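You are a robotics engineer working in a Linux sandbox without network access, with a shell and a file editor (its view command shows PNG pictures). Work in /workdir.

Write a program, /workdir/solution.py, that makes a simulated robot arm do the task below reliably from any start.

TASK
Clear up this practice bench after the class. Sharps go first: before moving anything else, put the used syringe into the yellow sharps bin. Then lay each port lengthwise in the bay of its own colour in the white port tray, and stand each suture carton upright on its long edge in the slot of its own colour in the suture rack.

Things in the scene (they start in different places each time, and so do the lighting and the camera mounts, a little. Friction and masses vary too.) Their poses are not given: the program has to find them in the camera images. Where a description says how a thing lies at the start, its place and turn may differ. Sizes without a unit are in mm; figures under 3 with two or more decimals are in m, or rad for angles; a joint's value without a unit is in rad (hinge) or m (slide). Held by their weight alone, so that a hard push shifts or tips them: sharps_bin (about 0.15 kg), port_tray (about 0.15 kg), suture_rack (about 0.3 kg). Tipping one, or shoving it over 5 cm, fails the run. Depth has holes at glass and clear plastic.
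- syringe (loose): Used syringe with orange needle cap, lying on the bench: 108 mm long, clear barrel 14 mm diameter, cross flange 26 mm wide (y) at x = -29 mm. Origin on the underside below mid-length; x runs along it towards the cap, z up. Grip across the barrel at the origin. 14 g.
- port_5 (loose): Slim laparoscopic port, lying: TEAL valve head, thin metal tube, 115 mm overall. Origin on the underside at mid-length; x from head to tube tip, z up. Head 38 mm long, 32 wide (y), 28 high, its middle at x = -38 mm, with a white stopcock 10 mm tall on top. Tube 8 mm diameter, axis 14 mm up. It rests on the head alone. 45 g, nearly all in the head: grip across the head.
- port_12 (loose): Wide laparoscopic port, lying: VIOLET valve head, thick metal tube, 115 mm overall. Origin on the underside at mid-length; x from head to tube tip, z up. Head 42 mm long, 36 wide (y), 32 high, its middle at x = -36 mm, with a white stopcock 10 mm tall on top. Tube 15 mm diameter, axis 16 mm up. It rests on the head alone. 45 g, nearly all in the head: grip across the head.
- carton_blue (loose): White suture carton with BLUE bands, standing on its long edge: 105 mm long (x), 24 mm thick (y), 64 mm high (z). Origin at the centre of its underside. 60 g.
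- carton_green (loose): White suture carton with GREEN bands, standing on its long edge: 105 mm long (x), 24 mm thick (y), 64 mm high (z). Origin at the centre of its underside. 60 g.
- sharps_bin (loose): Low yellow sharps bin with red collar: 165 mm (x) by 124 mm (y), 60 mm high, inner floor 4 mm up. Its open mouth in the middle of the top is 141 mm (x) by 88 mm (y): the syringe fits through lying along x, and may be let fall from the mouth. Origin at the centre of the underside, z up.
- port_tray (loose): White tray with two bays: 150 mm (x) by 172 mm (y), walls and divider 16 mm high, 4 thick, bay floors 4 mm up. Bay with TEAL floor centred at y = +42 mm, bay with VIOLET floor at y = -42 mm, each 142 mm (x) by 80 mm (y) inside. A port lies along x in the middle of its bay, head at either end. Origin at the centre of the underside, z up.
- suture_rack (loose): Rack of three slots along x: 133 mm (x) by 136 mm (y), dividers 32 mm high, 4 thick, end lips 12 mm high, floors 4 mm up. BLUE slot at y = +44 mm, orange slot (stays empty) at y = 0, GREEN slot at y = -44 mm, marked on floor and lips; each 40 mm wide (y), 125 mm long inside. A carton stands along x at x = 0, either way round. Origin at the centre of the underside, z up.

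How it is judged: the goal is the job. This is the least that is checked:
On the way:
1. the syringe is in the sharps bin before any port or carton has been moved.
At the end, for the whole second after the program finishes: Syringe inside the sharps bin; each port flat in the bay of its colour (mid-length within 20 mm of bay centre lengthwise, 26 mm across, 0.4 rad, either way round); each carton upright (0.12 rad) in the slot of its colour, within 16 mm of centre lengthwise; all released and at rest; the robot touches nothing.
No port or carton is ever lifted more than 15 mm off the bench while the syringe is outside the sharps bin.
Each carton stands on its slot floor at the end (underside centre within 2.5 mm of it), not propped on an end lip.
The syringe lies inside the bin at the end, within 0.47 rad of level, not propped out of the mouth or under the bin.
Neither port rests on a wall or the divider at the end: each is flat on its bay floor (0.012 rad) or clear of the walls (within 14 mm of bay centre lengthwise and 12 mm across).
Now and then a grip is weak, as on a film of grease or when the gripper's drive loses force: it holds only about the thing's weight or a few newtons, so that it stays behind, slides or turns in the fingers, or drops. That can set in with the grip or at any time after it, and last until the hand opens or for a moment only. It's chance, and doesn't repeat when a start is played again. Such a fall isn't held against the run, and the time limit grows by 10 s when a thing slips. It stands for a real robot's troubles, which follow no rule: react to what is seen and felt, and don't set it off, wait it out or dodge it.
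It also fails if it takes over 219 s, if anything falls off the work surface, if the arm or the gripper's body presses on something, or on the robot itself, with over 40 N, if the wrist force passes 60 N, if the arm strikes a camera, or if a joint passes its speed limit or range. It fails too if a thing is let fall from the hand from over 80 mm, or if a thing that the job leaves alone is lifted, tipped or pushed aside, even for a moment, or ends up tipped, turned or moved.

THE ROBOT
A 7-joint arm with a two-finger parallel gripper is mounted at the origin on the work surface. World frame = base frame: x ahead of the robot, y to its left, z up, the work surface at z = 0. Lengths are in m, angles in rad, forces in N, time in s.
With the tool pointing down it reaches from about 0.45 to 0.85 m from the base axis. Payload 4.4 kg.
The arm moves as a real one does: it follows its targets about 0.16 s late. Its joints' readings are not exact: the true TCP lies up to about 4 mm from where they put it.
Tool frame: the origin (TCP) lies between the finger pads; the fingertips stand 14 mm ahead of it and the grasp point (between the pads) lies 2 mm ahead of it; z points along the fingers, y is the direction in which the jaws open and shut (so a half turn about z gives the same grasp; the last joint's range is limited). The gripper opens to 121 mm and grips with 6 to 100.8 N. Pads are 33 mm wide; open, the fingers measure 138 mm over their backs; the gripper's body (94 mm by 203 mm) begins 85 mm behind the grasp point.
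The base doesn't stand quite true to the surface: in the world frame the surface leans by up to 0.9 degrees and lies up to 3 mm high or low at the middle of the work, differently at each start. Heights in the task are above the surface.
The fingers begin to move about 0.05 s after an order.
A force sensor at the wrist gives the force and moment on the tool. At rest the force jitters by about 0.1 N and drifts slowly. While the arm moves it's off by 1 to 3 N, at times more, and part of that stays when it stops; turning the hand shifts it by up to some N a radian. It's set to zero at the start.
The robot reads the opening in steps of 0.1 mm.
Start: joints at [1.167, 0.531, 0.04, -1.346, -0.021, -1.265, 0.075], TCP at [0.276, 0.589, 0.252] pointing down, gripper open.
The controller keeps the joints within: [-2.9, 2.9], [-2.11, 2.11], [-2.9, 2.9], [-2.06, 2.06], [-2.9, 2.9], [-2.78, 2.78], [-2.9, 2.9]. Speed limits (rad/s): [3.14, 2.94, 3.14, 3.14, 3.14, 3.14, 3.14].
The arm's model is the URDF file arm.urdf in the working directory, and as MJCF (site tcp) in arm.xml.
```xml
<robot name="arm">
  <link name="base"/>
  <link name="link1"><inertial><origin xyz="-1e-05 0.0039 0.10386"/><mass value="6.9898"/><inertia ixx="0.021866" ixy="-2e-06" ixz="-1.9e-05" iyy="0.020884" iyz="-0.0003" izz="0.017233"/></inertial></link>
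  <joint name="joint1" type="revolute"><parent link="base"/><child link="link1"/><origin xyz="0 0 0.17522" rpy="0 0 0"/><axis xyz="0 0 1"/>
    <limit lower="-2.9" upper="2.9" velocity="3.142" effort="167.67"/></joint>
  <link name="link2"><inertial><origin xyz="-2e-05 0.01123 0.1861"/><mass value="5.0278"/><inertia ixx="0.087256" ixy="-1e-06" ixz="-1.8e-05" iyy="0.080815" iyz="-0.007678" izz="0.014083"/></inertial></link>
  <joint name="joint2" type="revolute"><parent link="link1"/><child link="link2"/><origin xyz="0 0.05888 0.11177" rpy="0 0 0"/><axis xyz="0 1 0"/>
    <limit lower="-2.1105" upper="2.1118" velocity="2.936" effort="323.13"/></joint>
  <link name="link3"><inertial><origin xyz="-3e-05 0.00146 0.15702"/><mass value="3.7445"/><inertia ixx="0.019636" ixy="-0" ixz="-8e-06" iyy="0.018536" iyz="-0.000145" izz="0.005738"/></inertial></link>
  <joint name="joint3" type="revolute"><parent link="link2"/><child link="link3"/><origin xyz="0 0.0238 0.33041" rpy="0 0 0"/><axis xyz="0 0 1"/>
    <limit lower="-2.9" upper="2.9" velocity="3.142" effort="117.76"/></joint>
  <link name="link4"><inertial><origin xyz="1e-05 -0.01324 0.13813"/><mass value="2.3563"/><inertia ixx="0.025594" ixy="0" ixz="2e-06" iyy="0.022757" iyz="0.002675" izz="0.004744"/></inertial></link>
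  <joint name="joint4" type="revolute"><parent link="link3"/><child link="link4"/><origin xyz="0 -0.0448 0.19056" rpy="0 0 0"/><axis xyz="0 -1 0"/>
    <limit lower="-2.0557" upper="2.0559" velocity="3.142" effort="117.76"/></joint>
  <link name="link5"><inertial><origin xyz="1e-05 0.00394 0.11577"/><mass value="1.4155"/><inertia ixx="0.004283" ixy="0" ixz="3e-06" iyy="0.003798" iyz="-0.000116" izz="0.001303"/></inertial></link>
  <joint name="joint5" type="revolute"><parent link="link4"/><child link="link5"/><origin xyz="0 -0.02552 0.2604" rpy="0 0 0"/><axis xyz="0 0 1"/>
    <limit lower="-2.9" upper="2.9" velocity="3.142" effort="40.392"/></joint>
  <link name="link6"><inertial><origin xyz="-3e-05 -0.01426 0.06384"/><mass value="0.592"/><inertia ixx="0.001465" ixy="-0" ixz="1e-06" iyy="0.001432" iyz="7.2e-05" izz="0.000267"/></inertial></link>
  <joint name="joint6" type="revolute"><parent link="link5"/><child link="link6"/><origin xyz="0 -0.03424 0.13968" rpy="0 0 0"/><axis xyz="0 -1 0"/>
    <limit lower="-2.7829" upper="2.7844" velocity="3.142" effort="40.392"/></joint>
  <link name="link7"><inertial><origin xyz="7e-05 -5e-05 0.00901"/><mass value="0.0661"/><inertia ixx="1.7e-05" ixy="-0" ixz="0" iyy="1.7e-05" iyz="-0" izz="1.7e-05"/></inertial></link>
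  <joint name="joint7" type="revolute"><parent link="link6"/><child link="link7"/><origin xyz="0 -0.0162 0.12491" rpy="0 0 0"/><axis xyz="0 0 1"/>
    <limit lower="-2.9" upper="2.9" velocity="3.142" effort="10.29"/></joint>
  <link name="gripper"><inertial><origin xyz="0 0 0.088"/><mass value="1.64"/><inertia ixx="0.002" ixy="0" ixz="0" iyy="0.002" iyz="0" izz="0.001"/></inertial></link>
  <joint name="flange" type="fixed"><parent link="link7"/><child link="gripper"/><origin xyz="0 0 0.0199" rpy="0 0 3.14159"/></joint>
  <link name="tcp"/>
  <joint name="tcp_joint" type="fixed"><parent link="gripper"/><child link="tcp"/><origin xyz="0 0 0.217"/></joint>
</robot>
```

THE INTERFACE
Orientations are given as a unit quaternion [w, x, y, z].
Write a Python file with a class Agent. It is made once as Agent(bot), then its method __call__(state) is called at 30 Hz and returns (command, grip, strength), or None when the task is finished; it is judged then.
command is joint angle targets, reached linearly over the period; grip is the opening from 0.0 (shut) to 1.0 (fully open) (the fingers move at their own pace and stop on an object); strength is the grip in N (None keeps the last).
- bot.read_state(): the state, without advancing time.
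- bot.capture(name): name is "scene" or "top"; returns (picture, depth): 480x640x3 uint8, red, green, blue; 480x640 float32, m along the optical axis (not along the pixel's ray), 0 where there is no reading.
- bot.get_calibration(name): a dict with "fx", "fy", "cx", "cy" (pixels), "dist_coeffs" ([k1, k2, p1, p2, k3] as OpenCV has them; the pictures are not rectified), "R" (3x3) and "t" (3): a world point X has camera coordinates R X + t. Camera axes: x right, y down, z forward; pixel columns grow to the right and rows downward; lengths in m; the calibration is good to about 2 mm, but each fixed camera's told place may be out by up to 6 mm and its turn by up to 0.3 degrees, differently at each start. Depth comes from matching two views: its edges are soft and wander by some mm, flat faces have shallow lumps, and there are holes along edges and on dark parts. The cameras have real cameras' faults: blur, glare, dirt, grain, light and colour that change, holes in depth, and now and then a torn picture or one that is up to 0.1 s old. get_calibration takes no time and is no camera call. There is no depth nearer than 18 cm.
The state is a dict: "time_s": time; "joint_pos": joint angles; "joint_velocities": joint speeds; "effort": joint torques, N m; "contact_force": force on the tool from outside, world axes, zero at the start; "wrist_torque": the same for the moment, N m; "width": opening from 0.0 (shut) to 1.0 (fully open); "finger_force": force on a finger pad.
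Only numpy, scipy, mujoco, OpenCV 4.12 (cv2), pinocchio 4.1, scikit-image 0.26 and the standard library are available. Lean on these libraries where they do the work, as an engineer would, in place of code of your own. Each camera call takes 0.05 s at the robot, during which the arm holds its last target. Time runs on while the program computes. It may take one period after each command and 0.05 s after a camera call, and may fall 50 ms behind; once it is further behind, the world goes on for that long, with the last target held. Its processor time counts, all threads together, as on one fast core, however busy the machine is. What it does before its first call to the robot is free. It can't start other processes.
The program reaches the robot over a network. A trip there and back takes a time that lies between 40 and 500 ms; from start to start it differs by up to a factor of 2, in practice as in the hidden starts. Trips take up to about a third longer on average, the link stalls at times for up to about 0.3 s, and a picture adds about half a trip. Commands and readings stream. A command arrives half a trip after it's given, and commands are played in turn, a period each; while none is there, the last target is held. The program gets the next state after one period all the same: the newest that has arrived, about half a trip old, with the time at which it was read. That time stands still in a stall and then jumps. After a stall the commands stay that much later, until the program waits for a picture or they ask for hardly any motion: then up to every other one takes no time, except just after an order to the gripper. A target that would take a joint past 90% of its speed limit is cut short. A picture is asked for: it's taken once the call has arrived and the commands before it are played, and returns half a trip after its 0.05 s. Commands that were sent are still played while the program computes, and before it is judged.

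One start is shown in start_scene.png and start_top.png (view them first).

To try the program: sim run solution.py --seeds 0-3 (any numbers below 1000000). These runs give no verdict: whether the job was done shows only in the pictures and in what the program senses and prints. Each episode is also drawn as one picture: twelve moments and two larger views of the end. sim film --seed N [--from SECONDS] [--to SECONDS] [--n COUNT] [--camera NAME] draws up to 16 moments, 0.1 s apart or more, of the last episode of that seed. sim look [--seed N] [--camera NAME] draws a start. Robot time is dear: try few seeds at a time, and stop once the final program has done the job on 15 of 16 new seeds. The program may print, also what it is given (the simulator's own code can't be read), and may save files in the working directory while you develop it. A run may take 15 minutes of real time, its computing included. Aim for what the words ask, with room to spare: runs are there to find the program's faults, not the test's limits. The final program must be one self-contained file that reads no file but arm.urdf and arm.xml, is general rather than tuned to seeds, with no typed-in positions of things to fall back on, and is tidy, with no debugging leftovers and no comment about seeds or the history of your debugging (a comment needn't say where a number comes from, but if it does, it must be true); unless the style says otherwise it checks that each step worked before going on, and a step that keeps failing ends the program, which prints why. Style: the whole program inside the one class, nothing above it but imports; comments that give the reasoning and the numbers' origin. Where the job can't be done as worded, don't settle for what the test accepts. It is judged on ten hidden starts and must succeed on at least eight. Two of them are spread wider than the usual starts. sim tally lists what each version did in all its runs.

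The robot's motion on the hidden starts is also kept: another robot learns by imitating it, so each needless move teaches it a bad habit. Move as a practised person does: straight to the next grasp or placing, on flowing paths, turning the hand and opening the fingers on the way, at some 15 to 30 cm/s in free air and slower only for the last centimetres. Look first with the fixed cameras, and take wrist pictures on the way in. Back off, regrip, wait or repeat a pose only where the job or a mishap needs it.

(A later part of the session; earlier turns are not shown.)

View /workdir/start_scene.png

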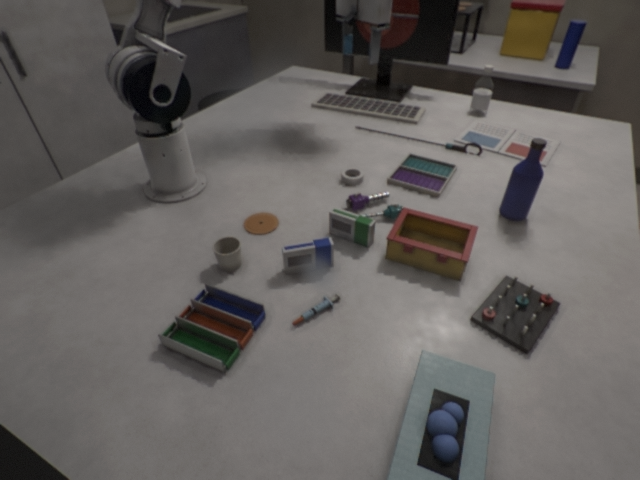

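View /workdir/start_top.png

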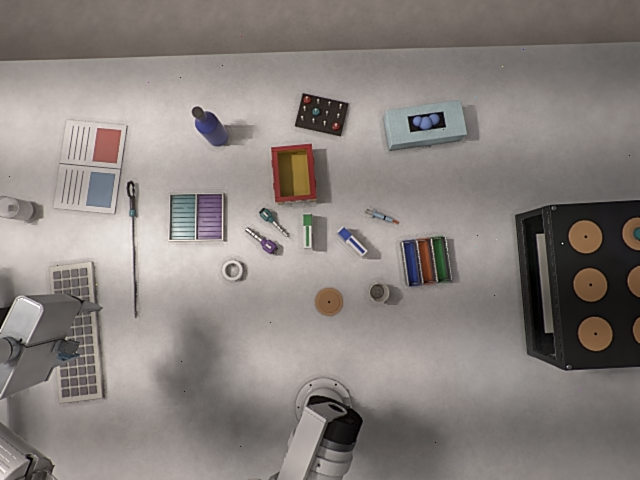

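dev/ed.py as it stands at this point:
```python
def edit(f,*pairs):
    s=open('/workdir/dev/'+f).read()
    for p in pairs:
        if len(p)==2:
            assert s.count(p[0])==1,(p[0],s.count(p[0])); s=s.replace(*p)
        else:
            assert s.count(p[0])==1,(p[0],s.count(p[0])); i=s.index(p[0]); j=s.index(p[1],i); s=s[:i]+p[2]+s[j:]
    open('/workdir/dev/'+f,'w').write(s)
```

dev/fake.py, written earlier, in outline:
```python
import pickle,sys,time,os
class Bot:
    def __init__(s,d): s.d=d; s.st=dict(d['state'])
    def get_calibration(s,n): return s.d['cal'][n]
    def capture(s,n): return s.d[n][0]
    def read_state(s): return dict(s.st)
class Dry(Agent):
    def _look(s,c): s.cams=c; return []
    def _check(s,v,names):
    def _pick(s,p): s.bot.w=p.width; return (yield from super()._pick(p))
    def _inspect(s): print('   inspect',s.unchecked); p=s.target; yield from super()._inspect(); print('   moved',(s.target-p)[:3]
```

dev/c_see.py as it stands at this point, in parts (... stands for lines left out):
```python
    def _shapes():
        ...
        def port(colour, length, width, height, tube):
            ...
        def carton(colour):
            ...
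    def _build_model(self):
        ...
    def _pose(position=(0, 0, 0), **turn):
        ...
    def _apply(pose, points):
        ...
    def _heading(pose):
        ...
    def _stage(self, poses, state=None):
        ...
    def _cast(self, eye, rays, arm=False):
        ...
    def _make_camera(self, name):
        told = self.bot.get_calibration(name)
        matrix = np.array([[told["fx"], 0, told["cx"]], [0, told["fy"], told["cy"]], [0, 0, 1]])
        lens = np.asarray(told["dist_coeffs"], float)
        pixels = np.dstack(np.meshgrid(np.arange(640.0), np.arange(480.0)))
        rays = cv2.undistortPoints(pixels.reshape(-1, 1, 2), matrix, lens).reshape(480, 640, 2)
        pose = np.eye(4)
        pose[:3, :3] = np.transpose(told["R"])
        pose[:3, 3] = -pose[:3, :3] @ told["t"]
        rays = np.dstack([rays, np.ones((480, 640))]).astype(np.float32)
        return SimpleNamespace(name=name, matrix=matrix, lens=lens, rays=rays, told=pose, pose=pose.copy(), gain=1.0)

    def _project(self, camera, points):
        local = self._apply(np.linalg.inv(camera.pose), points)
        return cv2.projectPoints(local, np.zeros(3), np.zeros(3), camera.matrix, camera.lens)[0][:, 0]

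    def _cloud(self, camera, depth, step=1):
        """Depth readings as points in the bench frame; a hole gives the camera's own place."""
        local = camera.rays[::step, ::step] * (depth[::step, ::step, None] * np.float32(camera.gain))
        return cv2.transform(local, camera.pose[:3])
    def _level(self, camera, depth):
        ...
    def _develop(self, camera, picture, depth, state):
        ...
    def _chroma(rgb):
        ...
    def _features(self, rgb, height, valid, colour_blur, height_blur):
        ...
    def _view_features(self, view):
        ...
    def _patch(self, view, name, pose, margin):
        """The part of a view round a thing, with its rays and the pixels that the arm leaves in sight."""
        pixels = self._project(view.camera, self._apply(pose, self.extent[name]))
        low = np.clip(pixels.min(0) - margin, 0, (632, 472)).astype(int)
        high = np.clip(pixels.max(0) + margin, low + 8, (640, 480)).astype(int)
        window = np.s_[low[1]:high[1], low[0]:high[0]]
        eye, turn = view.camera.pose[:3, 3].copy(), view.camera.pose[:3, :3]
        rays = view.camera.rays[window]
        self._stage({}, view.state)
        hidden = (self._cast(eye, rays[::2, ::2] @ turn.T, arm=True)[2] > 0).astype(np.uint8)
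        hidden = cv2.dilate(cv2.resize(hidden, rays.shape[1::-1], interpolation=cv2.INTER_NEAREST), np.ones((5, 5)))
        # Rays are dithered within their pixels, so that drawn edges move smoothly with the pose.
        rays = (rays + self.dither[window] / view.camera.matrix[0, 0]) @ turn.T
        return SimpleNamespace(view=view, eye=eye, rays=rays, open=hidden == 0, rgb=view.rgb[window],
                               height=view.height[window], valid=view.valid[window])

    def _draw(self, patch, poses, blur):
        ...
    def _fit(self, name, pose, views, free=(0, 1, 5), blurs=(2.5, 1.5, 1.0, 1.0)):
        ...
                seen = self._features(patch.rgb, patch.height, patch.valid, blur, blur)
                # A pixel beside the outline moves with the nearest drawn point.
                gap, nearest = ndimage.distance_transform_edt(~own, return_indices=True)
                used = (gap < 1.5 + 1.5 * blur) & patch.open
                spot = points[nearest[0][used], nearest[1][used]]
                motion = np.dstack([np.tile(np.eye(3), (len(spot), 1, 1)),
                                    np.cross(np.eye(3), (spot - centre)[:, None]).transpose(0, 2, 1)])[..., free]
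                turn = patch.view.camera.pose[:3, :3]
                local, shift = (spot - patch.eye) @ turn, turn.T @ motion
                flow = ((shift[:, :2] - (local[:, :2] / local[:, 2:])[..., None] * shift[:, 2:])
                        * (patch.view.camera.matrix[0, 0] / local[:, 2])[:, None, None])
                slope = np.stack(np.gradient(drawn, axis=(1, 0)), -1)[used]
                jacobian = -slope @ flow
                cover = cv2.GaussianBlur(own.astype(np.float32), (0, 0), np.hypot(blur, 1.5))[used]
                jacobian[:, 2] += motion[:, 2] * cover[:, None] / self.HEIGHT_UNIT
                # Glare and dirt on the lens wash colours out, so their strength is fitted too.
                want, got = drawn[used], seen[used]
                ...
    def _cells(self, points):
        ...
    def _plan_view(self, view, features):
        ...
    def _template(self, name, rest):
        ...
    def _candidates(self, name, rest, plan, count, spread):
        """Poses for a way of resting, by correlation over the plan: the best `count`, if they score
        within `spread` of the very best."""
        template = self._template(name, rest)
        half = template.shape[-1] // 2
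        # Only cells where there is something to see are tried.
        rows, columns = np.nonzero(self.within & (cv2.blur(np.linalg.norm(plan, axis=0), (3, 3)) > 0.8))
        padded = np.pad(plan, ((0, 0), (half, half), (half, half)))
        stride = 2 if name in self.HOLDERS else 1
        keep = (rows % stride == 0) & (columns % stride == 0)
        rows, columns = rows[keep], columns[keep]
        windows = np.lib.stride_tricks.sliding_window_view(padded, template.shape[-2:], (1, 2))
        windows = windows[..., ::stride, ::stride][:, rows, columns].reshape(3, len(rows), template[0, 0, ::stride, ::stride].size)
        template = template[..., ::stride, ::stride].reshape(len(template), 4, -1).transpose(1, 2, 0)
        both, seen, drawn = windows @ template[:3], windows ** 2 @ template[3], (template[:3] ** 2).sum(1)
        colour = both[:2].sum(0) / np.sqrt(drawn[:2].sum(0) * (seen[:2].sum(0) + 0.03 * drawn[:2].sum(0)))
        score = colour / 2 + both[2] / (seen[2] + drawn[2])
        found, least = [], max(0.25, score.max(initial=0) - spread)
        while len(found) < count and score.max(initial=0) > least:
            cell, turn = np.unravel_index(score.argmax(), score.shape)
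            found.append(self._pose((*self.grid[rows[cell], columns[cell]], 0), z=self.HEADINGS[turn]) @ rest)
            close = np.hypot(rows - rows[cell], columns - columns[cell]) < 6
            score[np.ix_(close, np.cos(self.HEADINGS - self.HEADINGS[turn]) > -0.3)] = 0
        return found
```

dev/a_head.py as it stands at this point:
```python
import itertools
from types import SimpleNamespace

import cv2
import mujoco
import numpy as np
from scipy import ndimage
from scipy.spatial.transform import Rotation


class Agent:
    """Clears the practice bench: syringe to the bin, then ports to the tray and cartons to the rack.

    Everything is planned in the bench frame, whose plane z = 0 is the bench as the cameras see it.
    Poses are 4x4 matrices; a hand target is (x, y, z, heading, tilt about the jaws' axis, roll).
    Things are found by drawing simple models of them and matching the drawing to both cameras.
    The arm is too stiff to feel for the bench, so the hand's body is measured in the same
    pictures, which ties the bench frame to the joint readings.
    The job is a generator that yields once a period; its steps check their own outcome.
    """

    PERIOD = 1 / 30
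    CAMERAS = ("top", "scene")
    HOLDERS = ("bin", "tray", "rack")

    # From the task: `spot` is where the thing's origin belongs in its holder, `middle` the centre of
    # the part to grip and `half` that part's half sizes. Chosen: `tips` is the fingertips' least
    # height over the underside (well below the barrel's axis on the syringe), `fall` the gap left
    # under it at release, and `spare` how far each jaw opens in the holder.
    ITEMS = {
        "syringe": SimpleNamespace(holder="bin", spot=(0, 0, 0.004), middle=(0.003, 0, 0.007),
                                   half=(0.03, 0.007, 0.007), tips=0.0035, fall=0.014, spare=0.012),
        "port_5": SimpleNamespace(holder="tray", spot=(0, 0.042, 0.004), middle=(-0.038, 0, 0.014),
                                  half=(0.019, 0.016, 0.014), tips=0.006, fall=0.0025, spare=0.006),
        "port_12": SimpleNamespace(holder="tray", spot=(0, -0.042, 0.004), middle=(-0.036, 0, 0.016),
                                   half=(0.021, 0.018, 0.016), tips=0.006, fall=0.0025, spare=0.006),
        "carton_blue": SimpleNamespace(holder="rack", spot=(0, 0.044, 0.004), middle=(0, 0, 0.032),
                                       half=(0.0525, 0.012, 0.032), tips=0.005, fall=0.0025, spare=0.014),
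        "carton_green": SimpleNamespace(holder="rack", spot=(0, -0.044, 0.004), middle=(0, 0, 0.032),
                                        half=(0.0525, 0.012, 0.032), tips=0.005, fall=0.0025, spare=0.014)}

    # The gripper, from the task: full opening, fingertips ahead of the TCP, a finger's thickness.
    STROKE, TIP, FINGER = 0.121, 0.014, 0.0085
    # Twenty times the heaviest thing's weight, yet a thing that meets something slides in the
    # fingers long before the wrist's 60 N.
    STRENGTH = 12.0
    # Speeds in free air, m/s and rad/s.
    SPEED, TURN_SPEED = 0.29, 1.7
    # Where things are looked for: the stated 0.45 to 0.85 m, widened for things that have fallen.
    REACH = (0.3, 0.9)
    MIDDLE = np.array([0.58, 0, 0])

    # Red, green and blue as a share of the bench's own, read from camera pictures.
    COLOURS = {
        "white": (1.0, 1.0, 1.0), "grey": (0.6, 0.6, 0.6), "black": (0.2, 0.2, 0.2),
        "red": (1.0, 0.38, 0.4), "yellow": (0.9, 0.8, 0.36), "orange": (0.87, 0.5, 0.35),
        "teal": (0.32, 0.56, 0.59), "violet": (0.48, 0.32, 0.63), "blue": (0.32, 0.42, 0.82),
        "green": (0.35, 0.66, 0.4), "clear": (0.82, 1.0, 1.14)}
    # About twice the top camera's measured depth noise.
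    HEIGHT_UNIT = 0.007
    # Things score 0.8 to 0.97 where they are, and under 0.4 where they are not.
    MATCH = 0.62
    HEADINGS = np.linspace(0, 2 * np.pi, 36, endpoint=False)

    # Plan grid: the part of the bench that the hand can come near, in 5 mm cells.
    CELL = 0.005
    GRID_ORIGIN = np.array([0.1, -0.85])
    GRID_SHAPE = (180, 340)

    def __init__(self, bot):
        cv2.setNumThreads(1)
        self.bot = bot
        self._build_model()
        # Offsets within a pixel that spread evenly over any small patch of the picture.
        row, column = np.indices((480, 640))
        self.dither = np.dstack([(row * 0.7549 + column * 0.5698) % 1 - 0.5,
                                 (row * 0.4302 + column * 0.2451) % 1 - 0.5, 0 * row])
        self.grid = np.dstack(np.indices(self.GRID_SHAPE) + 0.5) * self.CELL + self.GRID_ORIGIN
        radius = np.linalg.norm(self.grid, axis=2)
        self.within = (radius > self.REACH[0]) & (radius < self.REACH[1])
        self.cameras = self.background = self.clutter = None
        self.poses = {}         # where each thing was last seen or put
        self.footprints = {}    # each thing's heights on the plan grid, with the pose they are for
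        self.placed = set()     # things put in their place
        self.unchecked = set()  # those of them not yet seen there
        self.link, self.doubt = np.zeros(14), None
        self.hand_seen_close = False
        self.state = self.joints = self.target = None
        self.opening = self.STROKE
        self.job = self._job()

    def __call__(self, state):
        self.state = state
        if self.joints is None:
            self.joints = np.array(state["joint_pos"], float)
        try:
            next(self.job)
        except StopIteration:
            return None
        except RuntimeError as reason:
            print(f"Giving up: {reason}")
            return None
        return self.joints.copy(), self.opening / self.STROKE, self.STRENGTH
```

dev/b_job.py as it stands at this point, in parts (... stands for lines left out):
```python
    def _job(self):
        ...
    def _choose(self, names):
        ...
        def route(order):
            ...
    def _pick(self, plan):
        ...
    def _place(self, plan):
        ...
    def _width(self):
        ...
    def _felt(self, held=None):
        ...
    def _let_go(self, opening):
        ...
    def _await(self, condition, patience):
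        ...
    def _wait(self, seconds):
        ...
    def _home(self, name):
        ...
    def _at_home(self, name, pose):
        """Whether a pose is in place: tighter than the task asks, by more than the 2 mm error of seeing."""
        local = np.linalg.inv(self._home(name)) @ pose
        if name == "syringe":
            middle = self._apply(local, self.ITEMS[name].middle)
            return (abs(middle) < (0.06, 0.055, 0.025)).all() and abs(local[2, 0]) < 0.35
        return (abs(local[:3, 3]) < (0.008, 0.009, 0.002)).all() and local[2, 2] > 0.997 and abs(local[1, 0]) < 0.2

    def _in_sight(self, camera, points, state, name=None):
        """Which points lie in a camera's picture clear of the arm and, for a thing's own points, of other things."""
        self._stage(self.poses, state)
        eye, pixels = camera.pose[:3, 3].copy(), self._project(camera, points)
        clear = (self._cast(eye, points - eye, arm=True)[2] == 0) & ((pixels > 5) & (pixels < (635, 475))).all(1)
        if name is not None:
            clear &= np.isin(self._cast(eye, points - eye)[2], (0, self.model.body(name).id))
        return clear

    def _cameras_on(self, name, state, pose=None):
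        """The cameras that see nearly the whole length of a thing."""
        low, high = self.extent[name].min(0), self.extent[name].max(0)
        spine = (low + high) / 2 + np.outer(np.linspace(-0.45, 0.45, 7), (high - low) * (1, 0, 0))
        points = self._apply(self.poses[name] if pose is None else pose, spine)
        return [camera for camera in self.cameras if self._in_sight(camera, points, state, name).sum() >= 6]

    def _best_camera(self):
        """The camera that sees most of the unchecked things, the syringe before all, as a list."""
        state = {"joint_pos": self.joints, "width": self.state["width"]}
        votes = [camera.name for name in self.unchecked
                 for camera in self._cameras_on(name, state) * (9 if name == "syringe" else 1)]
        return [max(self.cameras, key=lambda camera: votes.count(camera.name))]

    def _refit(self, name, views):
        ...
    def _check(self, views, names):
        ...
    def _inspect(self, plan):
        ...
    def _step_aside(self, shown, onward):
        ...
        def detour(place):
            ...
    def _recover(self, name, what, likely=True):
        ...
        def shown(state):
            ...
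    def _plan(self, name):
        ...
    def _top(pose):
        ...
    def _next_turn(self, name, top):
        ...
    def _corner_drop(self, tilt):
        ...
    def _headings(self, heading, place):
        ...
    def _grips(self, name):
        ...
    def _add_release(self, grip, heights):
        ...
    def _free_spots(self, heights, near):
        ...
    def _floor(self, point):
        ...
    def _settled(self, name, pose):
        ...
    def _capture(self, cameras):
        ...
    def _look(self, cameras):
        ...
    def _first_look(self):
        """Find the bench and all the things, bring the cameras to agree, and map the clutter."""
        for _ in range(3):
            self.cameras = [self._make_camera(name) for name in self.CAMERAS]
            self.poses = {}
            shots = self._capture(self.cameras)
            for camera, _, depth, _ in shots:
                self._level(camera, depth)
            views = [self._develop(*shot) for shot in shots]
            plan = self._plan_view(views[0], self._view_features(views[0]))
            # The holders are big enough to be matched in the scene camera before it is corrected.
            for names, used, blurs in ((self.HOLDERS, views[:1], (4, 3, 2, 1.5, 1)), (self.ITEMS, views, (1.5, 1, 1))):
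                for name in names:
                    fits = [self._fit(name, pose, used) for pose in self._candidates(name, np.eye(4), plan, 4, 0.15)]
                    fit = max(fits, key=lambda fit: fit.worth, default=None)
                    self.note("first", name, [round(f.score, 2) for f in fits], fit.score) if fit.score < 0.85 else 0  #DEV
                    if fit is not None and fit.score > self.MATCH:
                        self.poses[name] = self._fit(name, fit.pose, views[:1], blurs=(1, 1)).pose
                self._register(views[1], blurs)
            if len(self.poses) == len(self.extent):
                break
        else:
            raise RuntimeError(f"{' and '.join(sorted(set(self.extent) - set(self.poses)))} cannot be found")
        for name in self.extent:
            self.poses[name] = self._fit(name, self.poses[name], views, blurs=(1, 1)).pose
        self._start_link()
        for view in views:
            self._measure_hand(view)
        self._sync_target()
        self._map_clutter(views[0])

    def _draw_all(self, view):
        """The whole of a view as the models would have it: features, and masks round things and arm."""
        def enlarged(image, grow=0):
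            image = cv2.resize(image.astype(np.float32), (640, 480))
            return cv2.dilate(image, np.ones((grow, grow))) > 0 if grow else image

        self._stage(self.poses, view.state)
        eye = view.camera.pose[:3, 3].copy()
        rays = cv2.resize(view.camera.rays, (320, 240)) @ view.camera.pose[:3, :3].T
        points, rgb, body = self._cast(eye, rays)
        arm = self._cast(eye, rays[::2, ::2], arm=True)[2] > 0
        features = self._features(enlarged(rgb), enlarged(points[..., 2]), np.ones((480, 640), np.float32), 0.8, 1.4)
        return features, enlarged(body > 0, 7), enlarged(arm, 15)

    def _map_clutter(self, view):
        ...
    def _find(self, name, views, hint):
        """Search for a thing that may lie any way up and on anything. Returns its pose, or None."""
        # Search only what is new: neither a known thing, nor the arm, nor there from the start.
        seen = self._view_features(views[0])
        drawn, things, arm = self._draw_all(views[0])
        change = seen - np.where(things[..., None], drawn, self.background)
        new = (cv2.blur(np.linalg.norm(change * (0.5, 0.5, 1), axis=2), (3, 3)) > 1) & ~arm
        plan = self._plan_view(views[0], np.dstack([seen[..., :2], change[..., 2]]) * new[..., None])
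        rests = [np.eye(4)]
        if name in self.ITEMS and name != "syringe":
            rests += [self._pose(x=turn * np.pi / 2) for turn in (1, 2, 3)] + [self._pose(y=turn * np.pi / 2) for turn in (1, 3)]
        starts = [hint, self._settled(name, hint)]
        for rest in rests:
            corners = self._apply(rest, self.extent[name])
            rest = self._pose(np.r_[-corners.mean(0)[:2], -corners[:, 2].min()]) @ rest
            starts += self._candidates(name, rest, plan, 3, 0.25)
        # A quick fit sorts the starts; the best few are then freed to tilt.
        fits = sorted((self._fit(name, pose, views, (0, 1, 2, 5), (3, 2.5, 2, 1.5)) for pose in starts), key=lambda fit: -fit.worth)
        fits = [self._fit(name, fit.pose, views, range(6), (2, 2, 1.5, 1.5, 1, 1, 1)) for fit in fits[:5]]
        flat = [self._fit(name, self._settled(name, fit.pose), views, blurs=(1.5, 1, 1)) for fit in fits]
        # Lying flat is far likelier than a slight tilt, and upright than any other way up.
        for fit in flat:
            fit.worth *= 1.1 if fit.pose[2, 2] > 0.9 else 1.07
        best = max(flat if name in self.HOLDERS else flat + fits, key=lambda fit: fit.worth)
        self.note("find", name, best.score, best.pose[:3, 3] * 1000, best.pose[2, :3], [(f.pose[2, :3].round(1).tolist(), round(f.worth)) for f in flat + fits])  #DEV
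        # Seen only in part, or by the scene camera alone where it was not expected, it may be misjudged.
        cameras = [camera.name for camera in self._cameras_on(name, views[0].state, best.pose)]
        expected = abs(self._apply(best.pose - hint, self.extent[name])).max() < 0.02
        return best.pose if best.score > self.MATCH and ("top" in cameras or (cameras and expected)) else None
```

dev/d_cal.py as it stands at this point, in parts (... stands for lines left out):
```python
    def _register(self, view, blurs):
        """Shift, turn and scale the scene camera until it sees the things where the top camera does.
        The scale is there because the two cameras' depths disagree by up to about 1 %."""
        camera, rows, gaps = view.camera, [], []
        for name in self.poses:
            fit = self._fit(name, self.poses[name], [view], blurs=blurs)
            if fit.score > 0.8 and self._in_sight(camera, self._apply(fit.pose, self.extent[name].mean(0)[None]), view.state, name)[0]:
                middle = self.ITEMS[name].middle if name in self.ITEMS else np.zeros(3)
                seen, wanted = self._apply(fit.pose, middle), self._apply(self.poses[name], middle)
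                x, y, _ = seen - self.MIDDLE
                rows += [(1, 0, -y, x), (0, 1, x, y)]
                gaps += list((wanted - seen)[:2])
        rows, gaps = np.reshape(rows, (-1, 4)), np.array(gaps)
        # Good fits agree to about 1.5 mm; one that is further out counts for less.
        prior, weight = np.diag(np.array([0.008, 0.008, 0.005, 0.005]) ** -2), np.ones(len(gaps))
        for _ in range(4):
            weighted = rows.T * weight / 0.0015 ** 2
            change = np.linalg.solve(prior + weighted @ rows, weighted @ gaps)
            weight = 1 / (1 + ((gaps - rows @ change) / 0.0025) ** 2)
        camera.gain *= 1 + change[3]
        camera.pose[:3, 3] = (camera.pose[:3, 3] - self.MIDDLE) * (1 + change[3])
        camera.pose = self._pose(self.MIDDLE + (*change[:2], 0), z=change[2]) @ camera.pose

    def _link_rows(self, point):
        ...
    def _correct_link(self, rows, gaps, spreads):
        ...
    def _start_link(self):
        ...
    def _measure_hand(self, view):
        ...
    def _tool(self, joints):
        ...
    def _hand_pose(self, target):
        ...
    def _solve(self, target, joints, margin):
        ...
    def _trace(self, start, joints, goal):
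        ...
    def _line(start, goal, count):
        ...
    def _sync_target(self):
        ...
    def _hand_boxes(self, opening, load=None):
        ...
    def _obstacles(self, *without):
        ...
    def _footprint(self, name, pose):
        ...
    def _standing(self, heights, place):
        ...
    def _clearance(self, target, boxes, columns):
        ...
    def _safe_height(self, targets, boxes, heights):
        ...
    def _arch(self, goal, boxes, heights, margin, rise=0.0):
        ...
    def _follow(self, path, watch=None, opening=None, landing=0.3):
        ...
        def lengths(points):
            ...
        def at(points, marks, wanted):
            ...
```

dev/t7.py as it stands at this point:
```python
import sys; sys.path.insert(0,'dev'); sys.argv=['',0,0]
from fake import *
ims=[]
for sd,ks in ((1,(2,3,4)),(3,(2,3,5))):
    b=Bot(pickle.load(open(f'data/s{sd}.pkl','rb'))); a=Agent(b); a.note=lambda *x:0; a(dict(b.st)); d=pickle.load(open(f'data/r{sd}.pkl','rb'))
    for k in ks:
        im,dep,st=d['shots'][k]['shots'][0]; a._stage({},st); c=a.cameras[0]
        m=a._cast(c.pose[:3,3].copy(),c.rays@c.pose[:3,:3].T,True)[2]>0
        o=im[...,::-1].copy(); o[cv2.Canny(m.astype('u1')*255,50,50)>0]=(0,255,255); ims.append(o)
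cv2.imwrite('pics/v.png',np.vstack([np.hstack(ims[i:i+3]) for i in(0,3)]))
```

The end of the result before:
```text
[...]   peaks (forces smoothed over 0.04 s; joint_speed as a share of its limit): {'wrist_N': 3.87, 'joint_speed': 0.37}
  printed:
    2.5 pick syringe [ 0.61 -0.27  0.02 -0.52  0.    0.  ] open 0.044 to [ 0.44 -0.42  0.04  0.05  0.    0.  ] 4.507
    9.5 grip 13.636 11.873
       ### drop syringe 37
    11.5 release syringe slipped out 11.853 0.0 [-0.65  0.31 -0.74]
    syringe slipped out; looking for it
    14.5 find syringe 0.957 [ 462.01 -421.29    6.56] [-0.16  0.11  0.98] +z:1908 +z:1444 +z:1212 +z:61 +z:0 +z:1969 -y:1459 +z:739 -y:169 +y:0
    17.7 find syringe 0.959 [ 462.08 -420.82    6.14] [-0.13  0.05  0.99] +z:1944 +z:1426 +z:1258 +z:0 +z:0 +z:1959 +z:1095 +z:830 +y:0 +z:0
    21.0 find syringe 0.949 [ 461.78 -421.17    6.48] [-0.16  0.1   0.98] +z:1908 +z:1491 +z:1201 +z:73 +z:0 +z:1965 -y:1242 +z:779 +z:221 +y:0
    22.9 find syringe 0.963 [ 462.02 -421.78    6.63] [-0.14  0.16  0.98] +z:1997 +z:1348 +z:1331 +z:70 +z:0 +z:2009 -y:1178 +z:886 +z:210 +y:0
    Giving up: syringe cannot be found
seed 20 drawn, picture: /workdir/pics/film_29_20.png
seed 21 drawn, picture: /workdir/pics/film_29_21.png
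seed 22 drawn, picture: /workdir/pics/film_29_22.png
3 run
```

```bash
cd /workdir; cat > dev/shots.py <<'E'
import pickle,sys,numpy as np,cv2
d=pickle.load(open(f'data/r{sys.argv[1]}.pkl','rb')); ks=[int(k) for k in sys.argv[2:]]
print([(k,round(s['shots'][-1][3]['time_s'],1),len(s['shots'])) for k,s in enumerate(d['shots'])])
if ks: cv2.imwrite('pics/v.png',np.vstack([np.hstack([cv2.resize(x[1][60:420,80:560,::-1],None,fx=1.9,fy=1.9,interpolation=cv2.INTER_CUBIC) for x in d['shots'][k]['shots']]) for k in ks]))
E
python dev/shots.py 20 2 4
```

View /workdir/pics/v.png

```text
[(0, 0.7, 2), (1, 5.4, 2), (2, 12.0, 2), (3, 19.4, 2), (4, 22.2, 2)]
```

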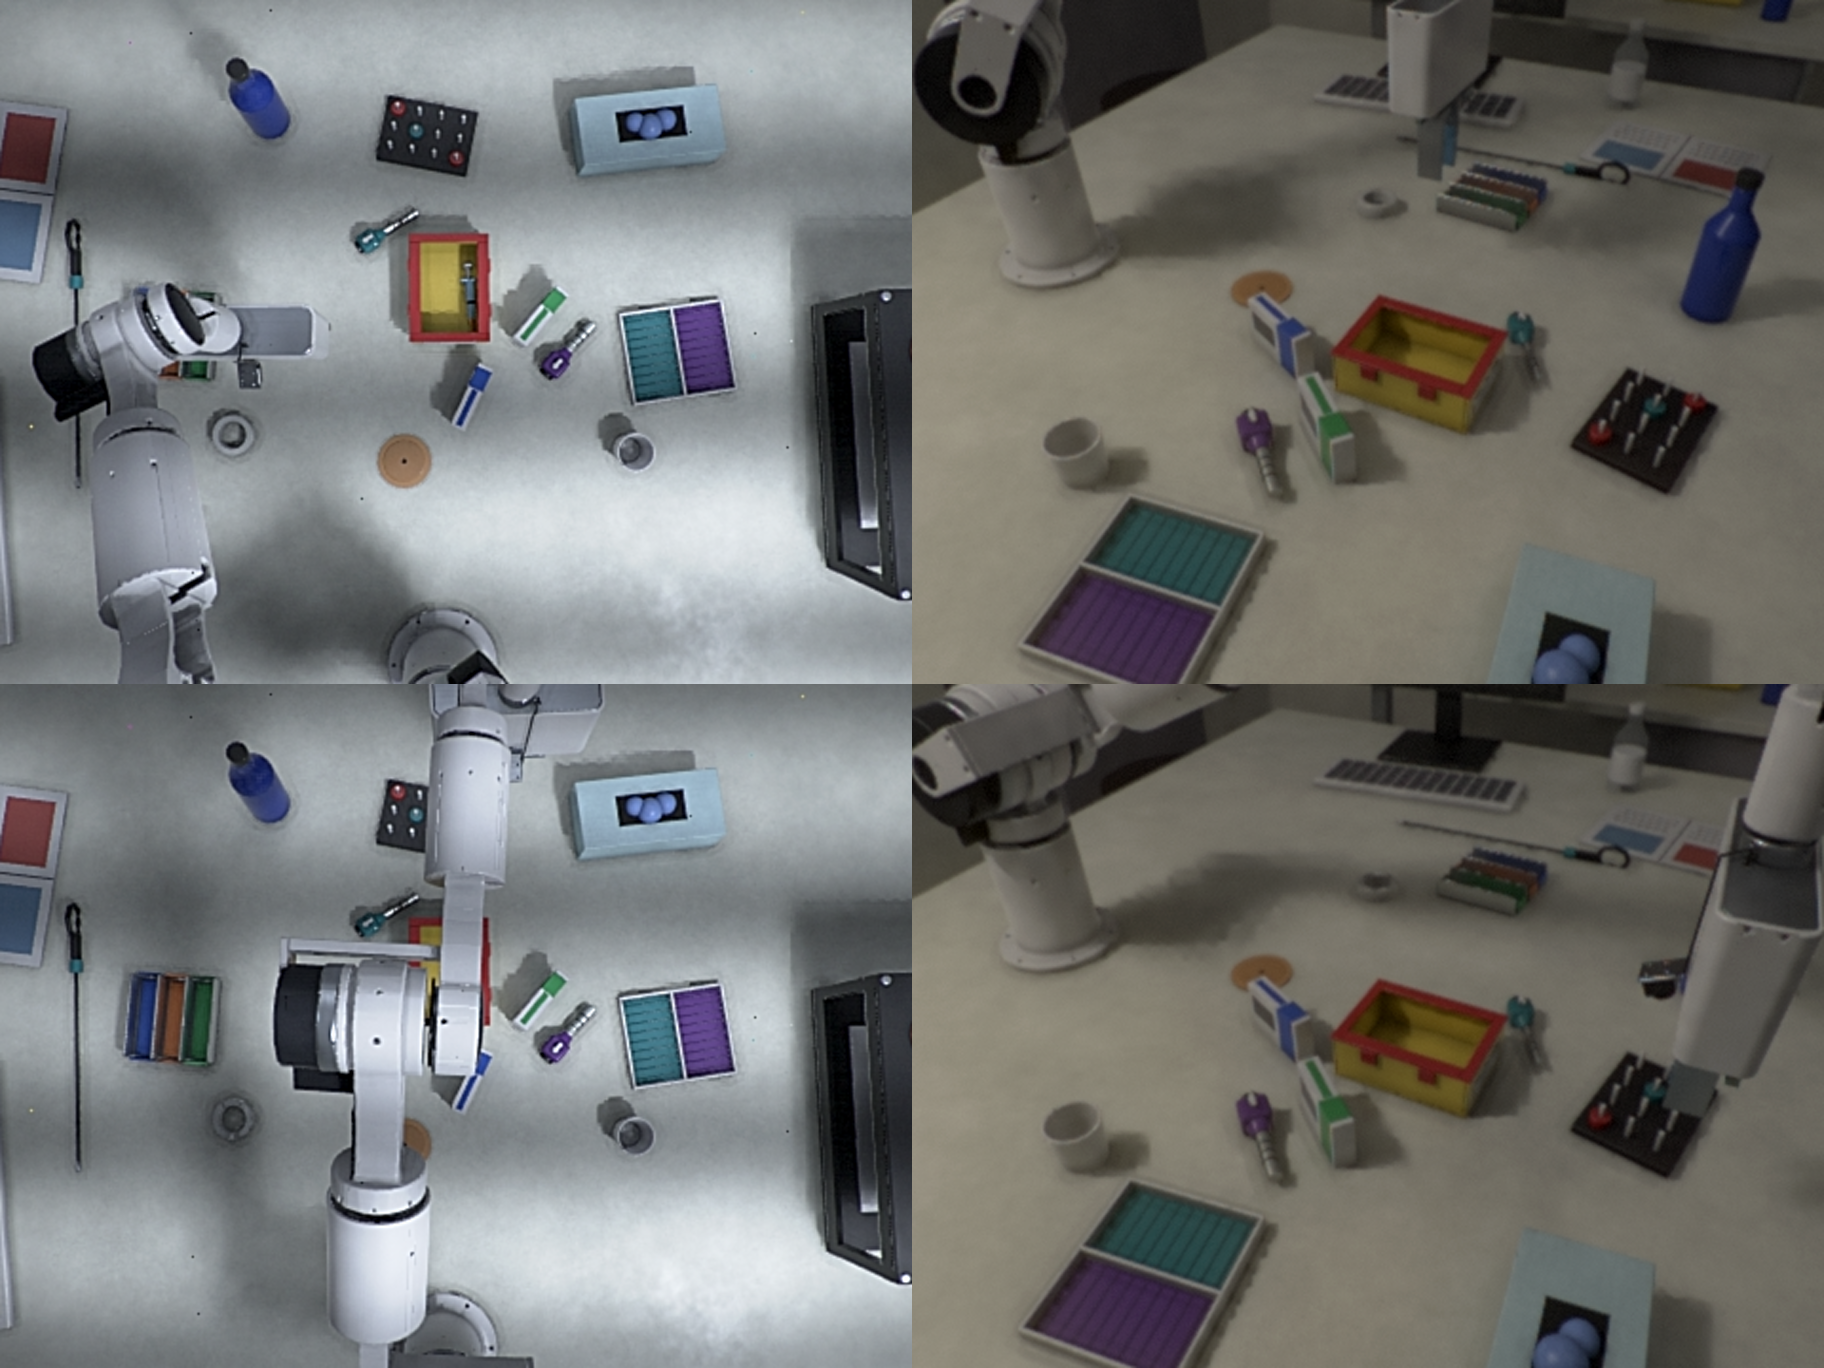

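```bash
cd /workdir; python - <<'E'
import sys; sys.path.insert(0,'dev'); from ed import edit
edit('c_see.py',
("        return SimpleNamespace(name=name, matrix=matrix","\n\n    def _project",'''        # Until the clutter has been mapped, the camera expects a bare bench behind the things.
        return SimpleNamespace(name=name, matrix=matrix, lens=lens, rays=rays, told=pose, pose=pose.copy(), gain=1.0,
                               back_rgb=np.ones((480, 640, 3), np.float32), back_height=np.zeros((480, 640), np.float32))'''),
("        return SimpleNamespace(view=view, eye=eye","\n\n    def _fit",'''        return SimpleNamespace(camera=view.camera, window=window, eye=eye, rays=rays, open=hidden == 0,
                               rgb=view.rgb[window], height=view.height[window], valid=view.valid[window])

    def _draw(self, patch, poses, blur):
        """Features of the models among the clutter as the camera would show them, and the points and bodies drawn."""
        self._stage(poses)
        points, rgb, body = self._cast(patch.eye, patch.rays)
        # Along a ray that points downwards, whichever is higher is nearer.
        back = patch.camera.back_height[patch.window]
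        body[back > points[..., 2]] = 0
        rgb = np.where(body[..., None] > 0, rgb, patch.camera.back_rgb[patch.window])
        height = np.where(body > 0, points[..., 2].astype(np.float32), back)
        # The cameras' own softness: about 0.9 pixel in colour and 1.5 in depth.
        return self._features(rgb, height, np.ones_like(height), np.hypot(blur, 0.9), np.hypot(blur, 1.5)), points, body'''),
("patch.view.camera.pose[:3, :3]","patch.camera.pose[:3, :3]"),("patch.view.camera.matrix","patch.camera.matrix"),
("(seen[:2].sum(0) + 0.03 * drawn[:2].sum(0)))","(seen[:2].sum(0) + 0.03 * drawn[:2].sum(0)) + 1e-6)"),
)
edit('a_head.py',("self.cameras = self.background = self.clutter = None","self.cameras = self.clutter = None"))
edit('b_job.py',
("    def _in_sight(","    def _best_camera",'''    def _in_sight(self, camera, points, state, thing=None):
        """Which points lie in a camera's picture clear of the arm. If they belong to a thing, given
        as (name, pose), they must be clear of other things and of the clutter too."""
        self._stage({**self.poses, **dict([thing] if thing else [])}, state)
        eye, pixels = camera.pose[:3, 3].copy(), self._project(camera, points)
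        clear = (self._cast(eye, points - eye, arm=True)[2] == 0) & ((pixels > 5) & (pixels < (635, 475))).all(1)
        if thing:
            column, row = np.clip(pixels, 0, (639, 479)).astype(int).T
            clear &= np.isin(self._cast(eye, points - eye)[2], (0, self.model.body(thing[0]).id))
            clear &= camera.back_height[row, column] < points[:, 2] + 0.01
        return clear

    def _cameras_on(self, name, state, pose=None):
        """The cameras that see nearly the whole length of a thing."""
        pose = self.poses[name] if pose is None else pose
        low, high = self.extent[name].min(0), self.extent[name].max(0)
        spine = self._apply(pose, (low + high) / 2 + np.outer(np.linspace(-0.45, 0.45, 7), (high - low) * (1, 0, 0)))
        return [camera for camera in self.cameras if self._in_sight(camera, spine, state, (name, pose)).sum() >= 6]

'''),
("        self._map_clutter(views[0])\n","        self._map_clutter(views)\n"),
("    def _draw_all(","        rests = [np.eye(4)]",'''    def _covered(self, view, arm, grow):
        """The pixels of a view that the arm, or else the known things, cover, grown by some pixels."""
        self._stage(self.poses, view.state)
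        rays = view.camera.rays[1::3, 1::3] @ view.camera.pose[:3, :3].T
        mask = (self._cast(view.camera.pose[:3, 3].copy(), rays, arm)[2] > 0).astype(np.uint8)
        return cv2.dilate(cv2.resize(mask, (640, 480), interpolation=cv2.INTER_NEAREST), np.ones((2 * grow + 1,) * 2)) > 0

    def _map_clutter(self, views):
        """Keep the look and the heights of everything that is neither the arm nor one of the job's things."""
        self.clutter = np.zeros(self.GRID_SHAPE)
        for view in views:
            camera = view.camera
            # The median removes speckle; what is left under 8 mm is the noise of the bare bench.
            depth = cv2.medianBlur(view.depth, 5)
            points = self._cloud(camera, depth)
            other = ~self._covered(view, True, 7) & ~self._covered(view, False, 4)
            raised = other & (depth > 0) & (points[..., 2] > 0.008)
            coloured = other & (np.linalg.norm(self._chroma(cv2.blur(view.rgb, (5, 5))), axis=2) > 0.15)
            camera.back_height[raised] = points[raised, 2]
            camera.back_rgb[raised | coloured] = view.rgb[raised | coloured]
            if camera.name == "top":
                # Flat things show only by colour. They get a token height, so that nothing is set down on them.
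                self.clutter[self._cells(points[coloured & (depth > 0)])] = 0.002
                np.maximum.at(self.clutter, self._cells(points[raised]), points[raised, 2])
        self.clutter[[0, -1]] = self.clutter[:, [0, -1]] = 0

    def _changes(self, view):
        """A plan of what is new in a view: neither a known thing, nor the arm, nor clutter."""
        camera = view.camera
        expected = self._features(camera.back_rgb, camera.back_height, np.ones_like(view.valid), 0.7, 0.7)
        for name, pose in self.poses.items():
            patch = self._patch(view, name, pose, 4)
            expected[patch.window] = self._draw(patch, self.poses, 0.7)[0]
        seen = self._view_features(view)
        change = seen - expected
        new = (cv2.blur(np.linalg.norm(change * (0.5, 0.5, 1), axis=2), (3, 3)) > 1) & ~self._covered(view, True, 7)
        # On a coloured floor a thing shows partly by its own colour and partly by hiding the floor's.
        return self._plan_view(view, (seen - expected * (0.6, 0.6, 1)).astype(np.float32) * new[..., None])

    def _find(self, name, views, hint):
        """Search for a thing that may lie any way up and on anything. Returns its pose, or None."""
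        plan = self._changes(views[0])
'''),
("starts += self._candidates(name, rest, plan, 3, 0.25)","starts += self._candidates(name, rest, plan, 3 if len(rests) > 1 else 10, 0.3)"),
("            fit.worth *= 1.1 if fit.pose[2, 2] > 0.9 else 1.07","            fit.worth = 1.07 * fit.worth + 10 * (fit.pose[2, 2] > 0.9)"),
("        return best.pose if best.score > self.MATCH and (\"top\" in cameras or (cameras and expected)) else None",
"""        sure = "top" in cameras or (cameras and expected) or (name == "syringe" and self._at_home(name, best.pose))
        return best.pose if sure and best.score > self.MATCH else None"""),
)
edit('d_cal.py',("view.state, name)[0]:","view.state, (name, fit.pose))[0]:"))
E
cat > dev/replay.py <<'E'
import sys; sys.path.insert(0,'dev'); args=sys.argv[1:]; sys.argv=['',0,0]
from fake import *
def setup(sd):
    d=pickle.load(open(f'data/r{sd}.pkl','rb')); f=d['shots'][0]['shots']
    b=Bot(dict(cal=d['cal'],state=f[0][3],**{x[0]:[x[1:3]] for x in f})); a=Agent(b); a.state=b.st; a.joints=b.st['joint_pos']; a.note=lambda *x:print('   ',*x) if x[0] in('find','first') else 0
    a._first_look(); return a,d
def views(a,d,k):
    sh=d['shots'][k]; a.poses=dict(sh['poses']); a.link=sh['link'].copy(); a._correct_link(np.zeros(14),[0],[1])
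    return [a._develop(next(c for c in a.cameras if c.name==x[0]),*x[1:]) for x in sh['shots']]
def show(a,V,name,pose):
    col=[]
    for v in V:
        c=a._apply(pose,a.extent[name].mean(0)); u=a._project(v.camera,c[None])[0]; w=.1*390/np.linalg.norm(c-v.camera.pose[:3,3])
        x,y=np.meshgrid(np.linspace(-w,w,300)+u[0],np.linspace(-w,w,300)+u[1]); x=x.astype('f4'); y=y.astype('f4')
        o=cv2.remap(v.rgb,x,y,cv2.INTER_CUBIC); rays=cv2.remap(v.camera.rays,x,y,cv2.INTER_LINEAR,borderMode=cv2.BORDER_REPLICATE)@v.camera.pose[:3,:3].T
        a._stage({**a.poses,name:pose}); pts,rgb,b=a._cast(v.camera.pose[:3,3].copy(),rays); own=b==a.model.body(name).id
        e=cv2.Canny((rgb*150*own[...,None]+100*own[...,None]).astype('u1'),30,30)>0
        o=np.clip(o[...,::-1]*200,0,255).astype('u1'); o[e]=o[e]*.4+[0,150,150]; col.append(o)
    return np.vstack(col)
if __name__=='__main__':
    ims=[]
    for sd in args:
        a,d=setup(sd); done=set()
        for t,n in d['notes']:
            if n[0]!='find': continue
            k=max(i for i,s in enumerate(d['shots']) if s['shots'][-1][3]['time_s']<=t+1e-6); V=views(a,d,k); name=n[1]
            hint=a.poses.pop(name,None)
            if hint is None: hint=last
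            last=hint
            print(sd,k,'was',round(n[2],2),n[3]); t0=time.time(); p=a._find(name,V,hint); print('      ->',p is not None,'%.2f s'%(time.time()-t0))
            im=show(a,V,name,hint if p is None else p); cv2.putText(im,f'{sd}/{k} {name} {"" if p is not None else "NONE"}',(3,15),0,.5,(0,0,255),1); ims.append(im)
    ims+=[ims[0]*0]*(-len(ims)%7); cv2.imwrite('pics/v.png',np.vstack([np.hstack(ims[i:i+7]) for i in range(0,len(ims),7)]))
E
python dev/replay.py 20 21 22
```

```text
20 2 was 0.65 [ 838.87 -266.38   67.18]
    find syringe 0.8353502584990664 [580.01 -47.92   4.2 ] [0. 0. 1.] +z:465 +z:320 +z:335 +z:64 +z:74 +z:373 +y:203 +z:257 +z:165 +z:157
      -> True 0.35 s
20 3 was 0.72 [ 848.24 -336.97   71.37]
    find syringe 0.6274653245221371 [350.85 764.83  16.91] [-0.11 -0.19  0.98] +z:50 +z:68 +z:67 +z:68 +z:63 +z:164 +z:158 +z:152 +z:132 -y:145
      -> True 0.32 s
20 4 was 0.73 [ 845.06 -325.89   68.2 ]
    find syringe 0.6116535575879252 [153.49 744.7   18.13] [ 0.05 -0.2   0.98] +z:62 +z:67 +z:60 +z:69 +z:63 +y:159 +z:173 -y:168 +z:136 +z:161
      -> False 0.32 s
21 2 was 0.94 [521.12 -56.88   0.2 ]
    find syringe 0.937898111206487 [521.11 -56.86   0.2 ] [0. 0. 1.] +z:425 +z:158 +z:10 +z:10 +z:390 +z:145 +y:0 +z:0
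      -> True 0.25 s
21 4 was 0.97 [508.29 477.19   4.2 ]
    find carton_green 0.974093822077366 [508.29 477.19   4.2 ] [ 0. -0.  1.] +z:4059 -z:4003 +z:2643 +z:3998 -z:3941 +z:3812 -z:3795 +z:2593 +z:2567 -z:2680
      -> True 0.83 s
21 5 was 0.97 [508.73 477.2    4.2 ]
    find carton_green 0.9723370679352872 [508.73 477.2    4.2 ] [ 0. -0.  1.] +z:3957 -z:3875 +z:2585 +z:3868 -z:3770 +z:3325 -z:3239 +z:2371 +z:2775 -z:2806
      -> True 0.85 s
21 6 was 0.97 [507.73 476.89   4.2 ]
    find carton_green 0.9699250620658644 [507.73 476.89   4.2 ] [ 0. -0.  1.] +z:3973 -z:3892 +z:2581 +z:3888 -z:3771 +z:3347 -z:3262 +z:2307 +z:2680 -z:2746
      -> True 0.85 s
21 7 was 0.97 [508.29 477.     4.2 ]
    find carton_green 0.9717681413260382 [508.29 477.     4.2 ] [-0. -0.  1.] +z:3781 -z:3708 +z:2374 -z:3527 +z:3660 +z:3557 -z:3493 +z:2347 -z:2641 +z:2585
      -> True 0.87 s
22 2 was 0.96 [ 462.01 -421.29    6.56]
    find syringe 0.9567605677918947 [ 462.01 -421.29    6.56] [-0.16  0.11  0.98] +z:1866 +z:1415 +z:1189 +z:10 +z:1969 -y:1459 +z:739 +y:0
      -> True 0.38 s
22 3 was 0.96 [ 462.08 -420.82    6.14]
    find syringe 0.9593914535203188 [ 462.08 -420.82    6.14] [-0.13  0.05  0.99] +z:1901 +z:1493 +z:1234 +z:10 +z:1959 +z:1480 +z:830 +y:0
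      -> True 0.36 s
22 4 was 0.95 [ 461.78 -421.17    6.48]
    find syringe 0.9491871331833225 [ 461.78 -421.17    6.48] [-0.16  0.1   0.98] +z:1866 +z:1423 +z:1179 +z:1045 +z:66 +z:1965 +z:1488 +z:779 -y:825 +z:141
      -> True 0.43 s
22 5 was 0.96 [ 462.02 -421.78    6.63]
    find syringe 0.9633150518672161 [ 462.02 -421.78    6.63] [-0.14  0.16  0.98] +z:1953 +z:1321 +z:1304 +z:10 +z:2009 -y:1178 +z:886 +y:0
      -> True 0.37 s
```

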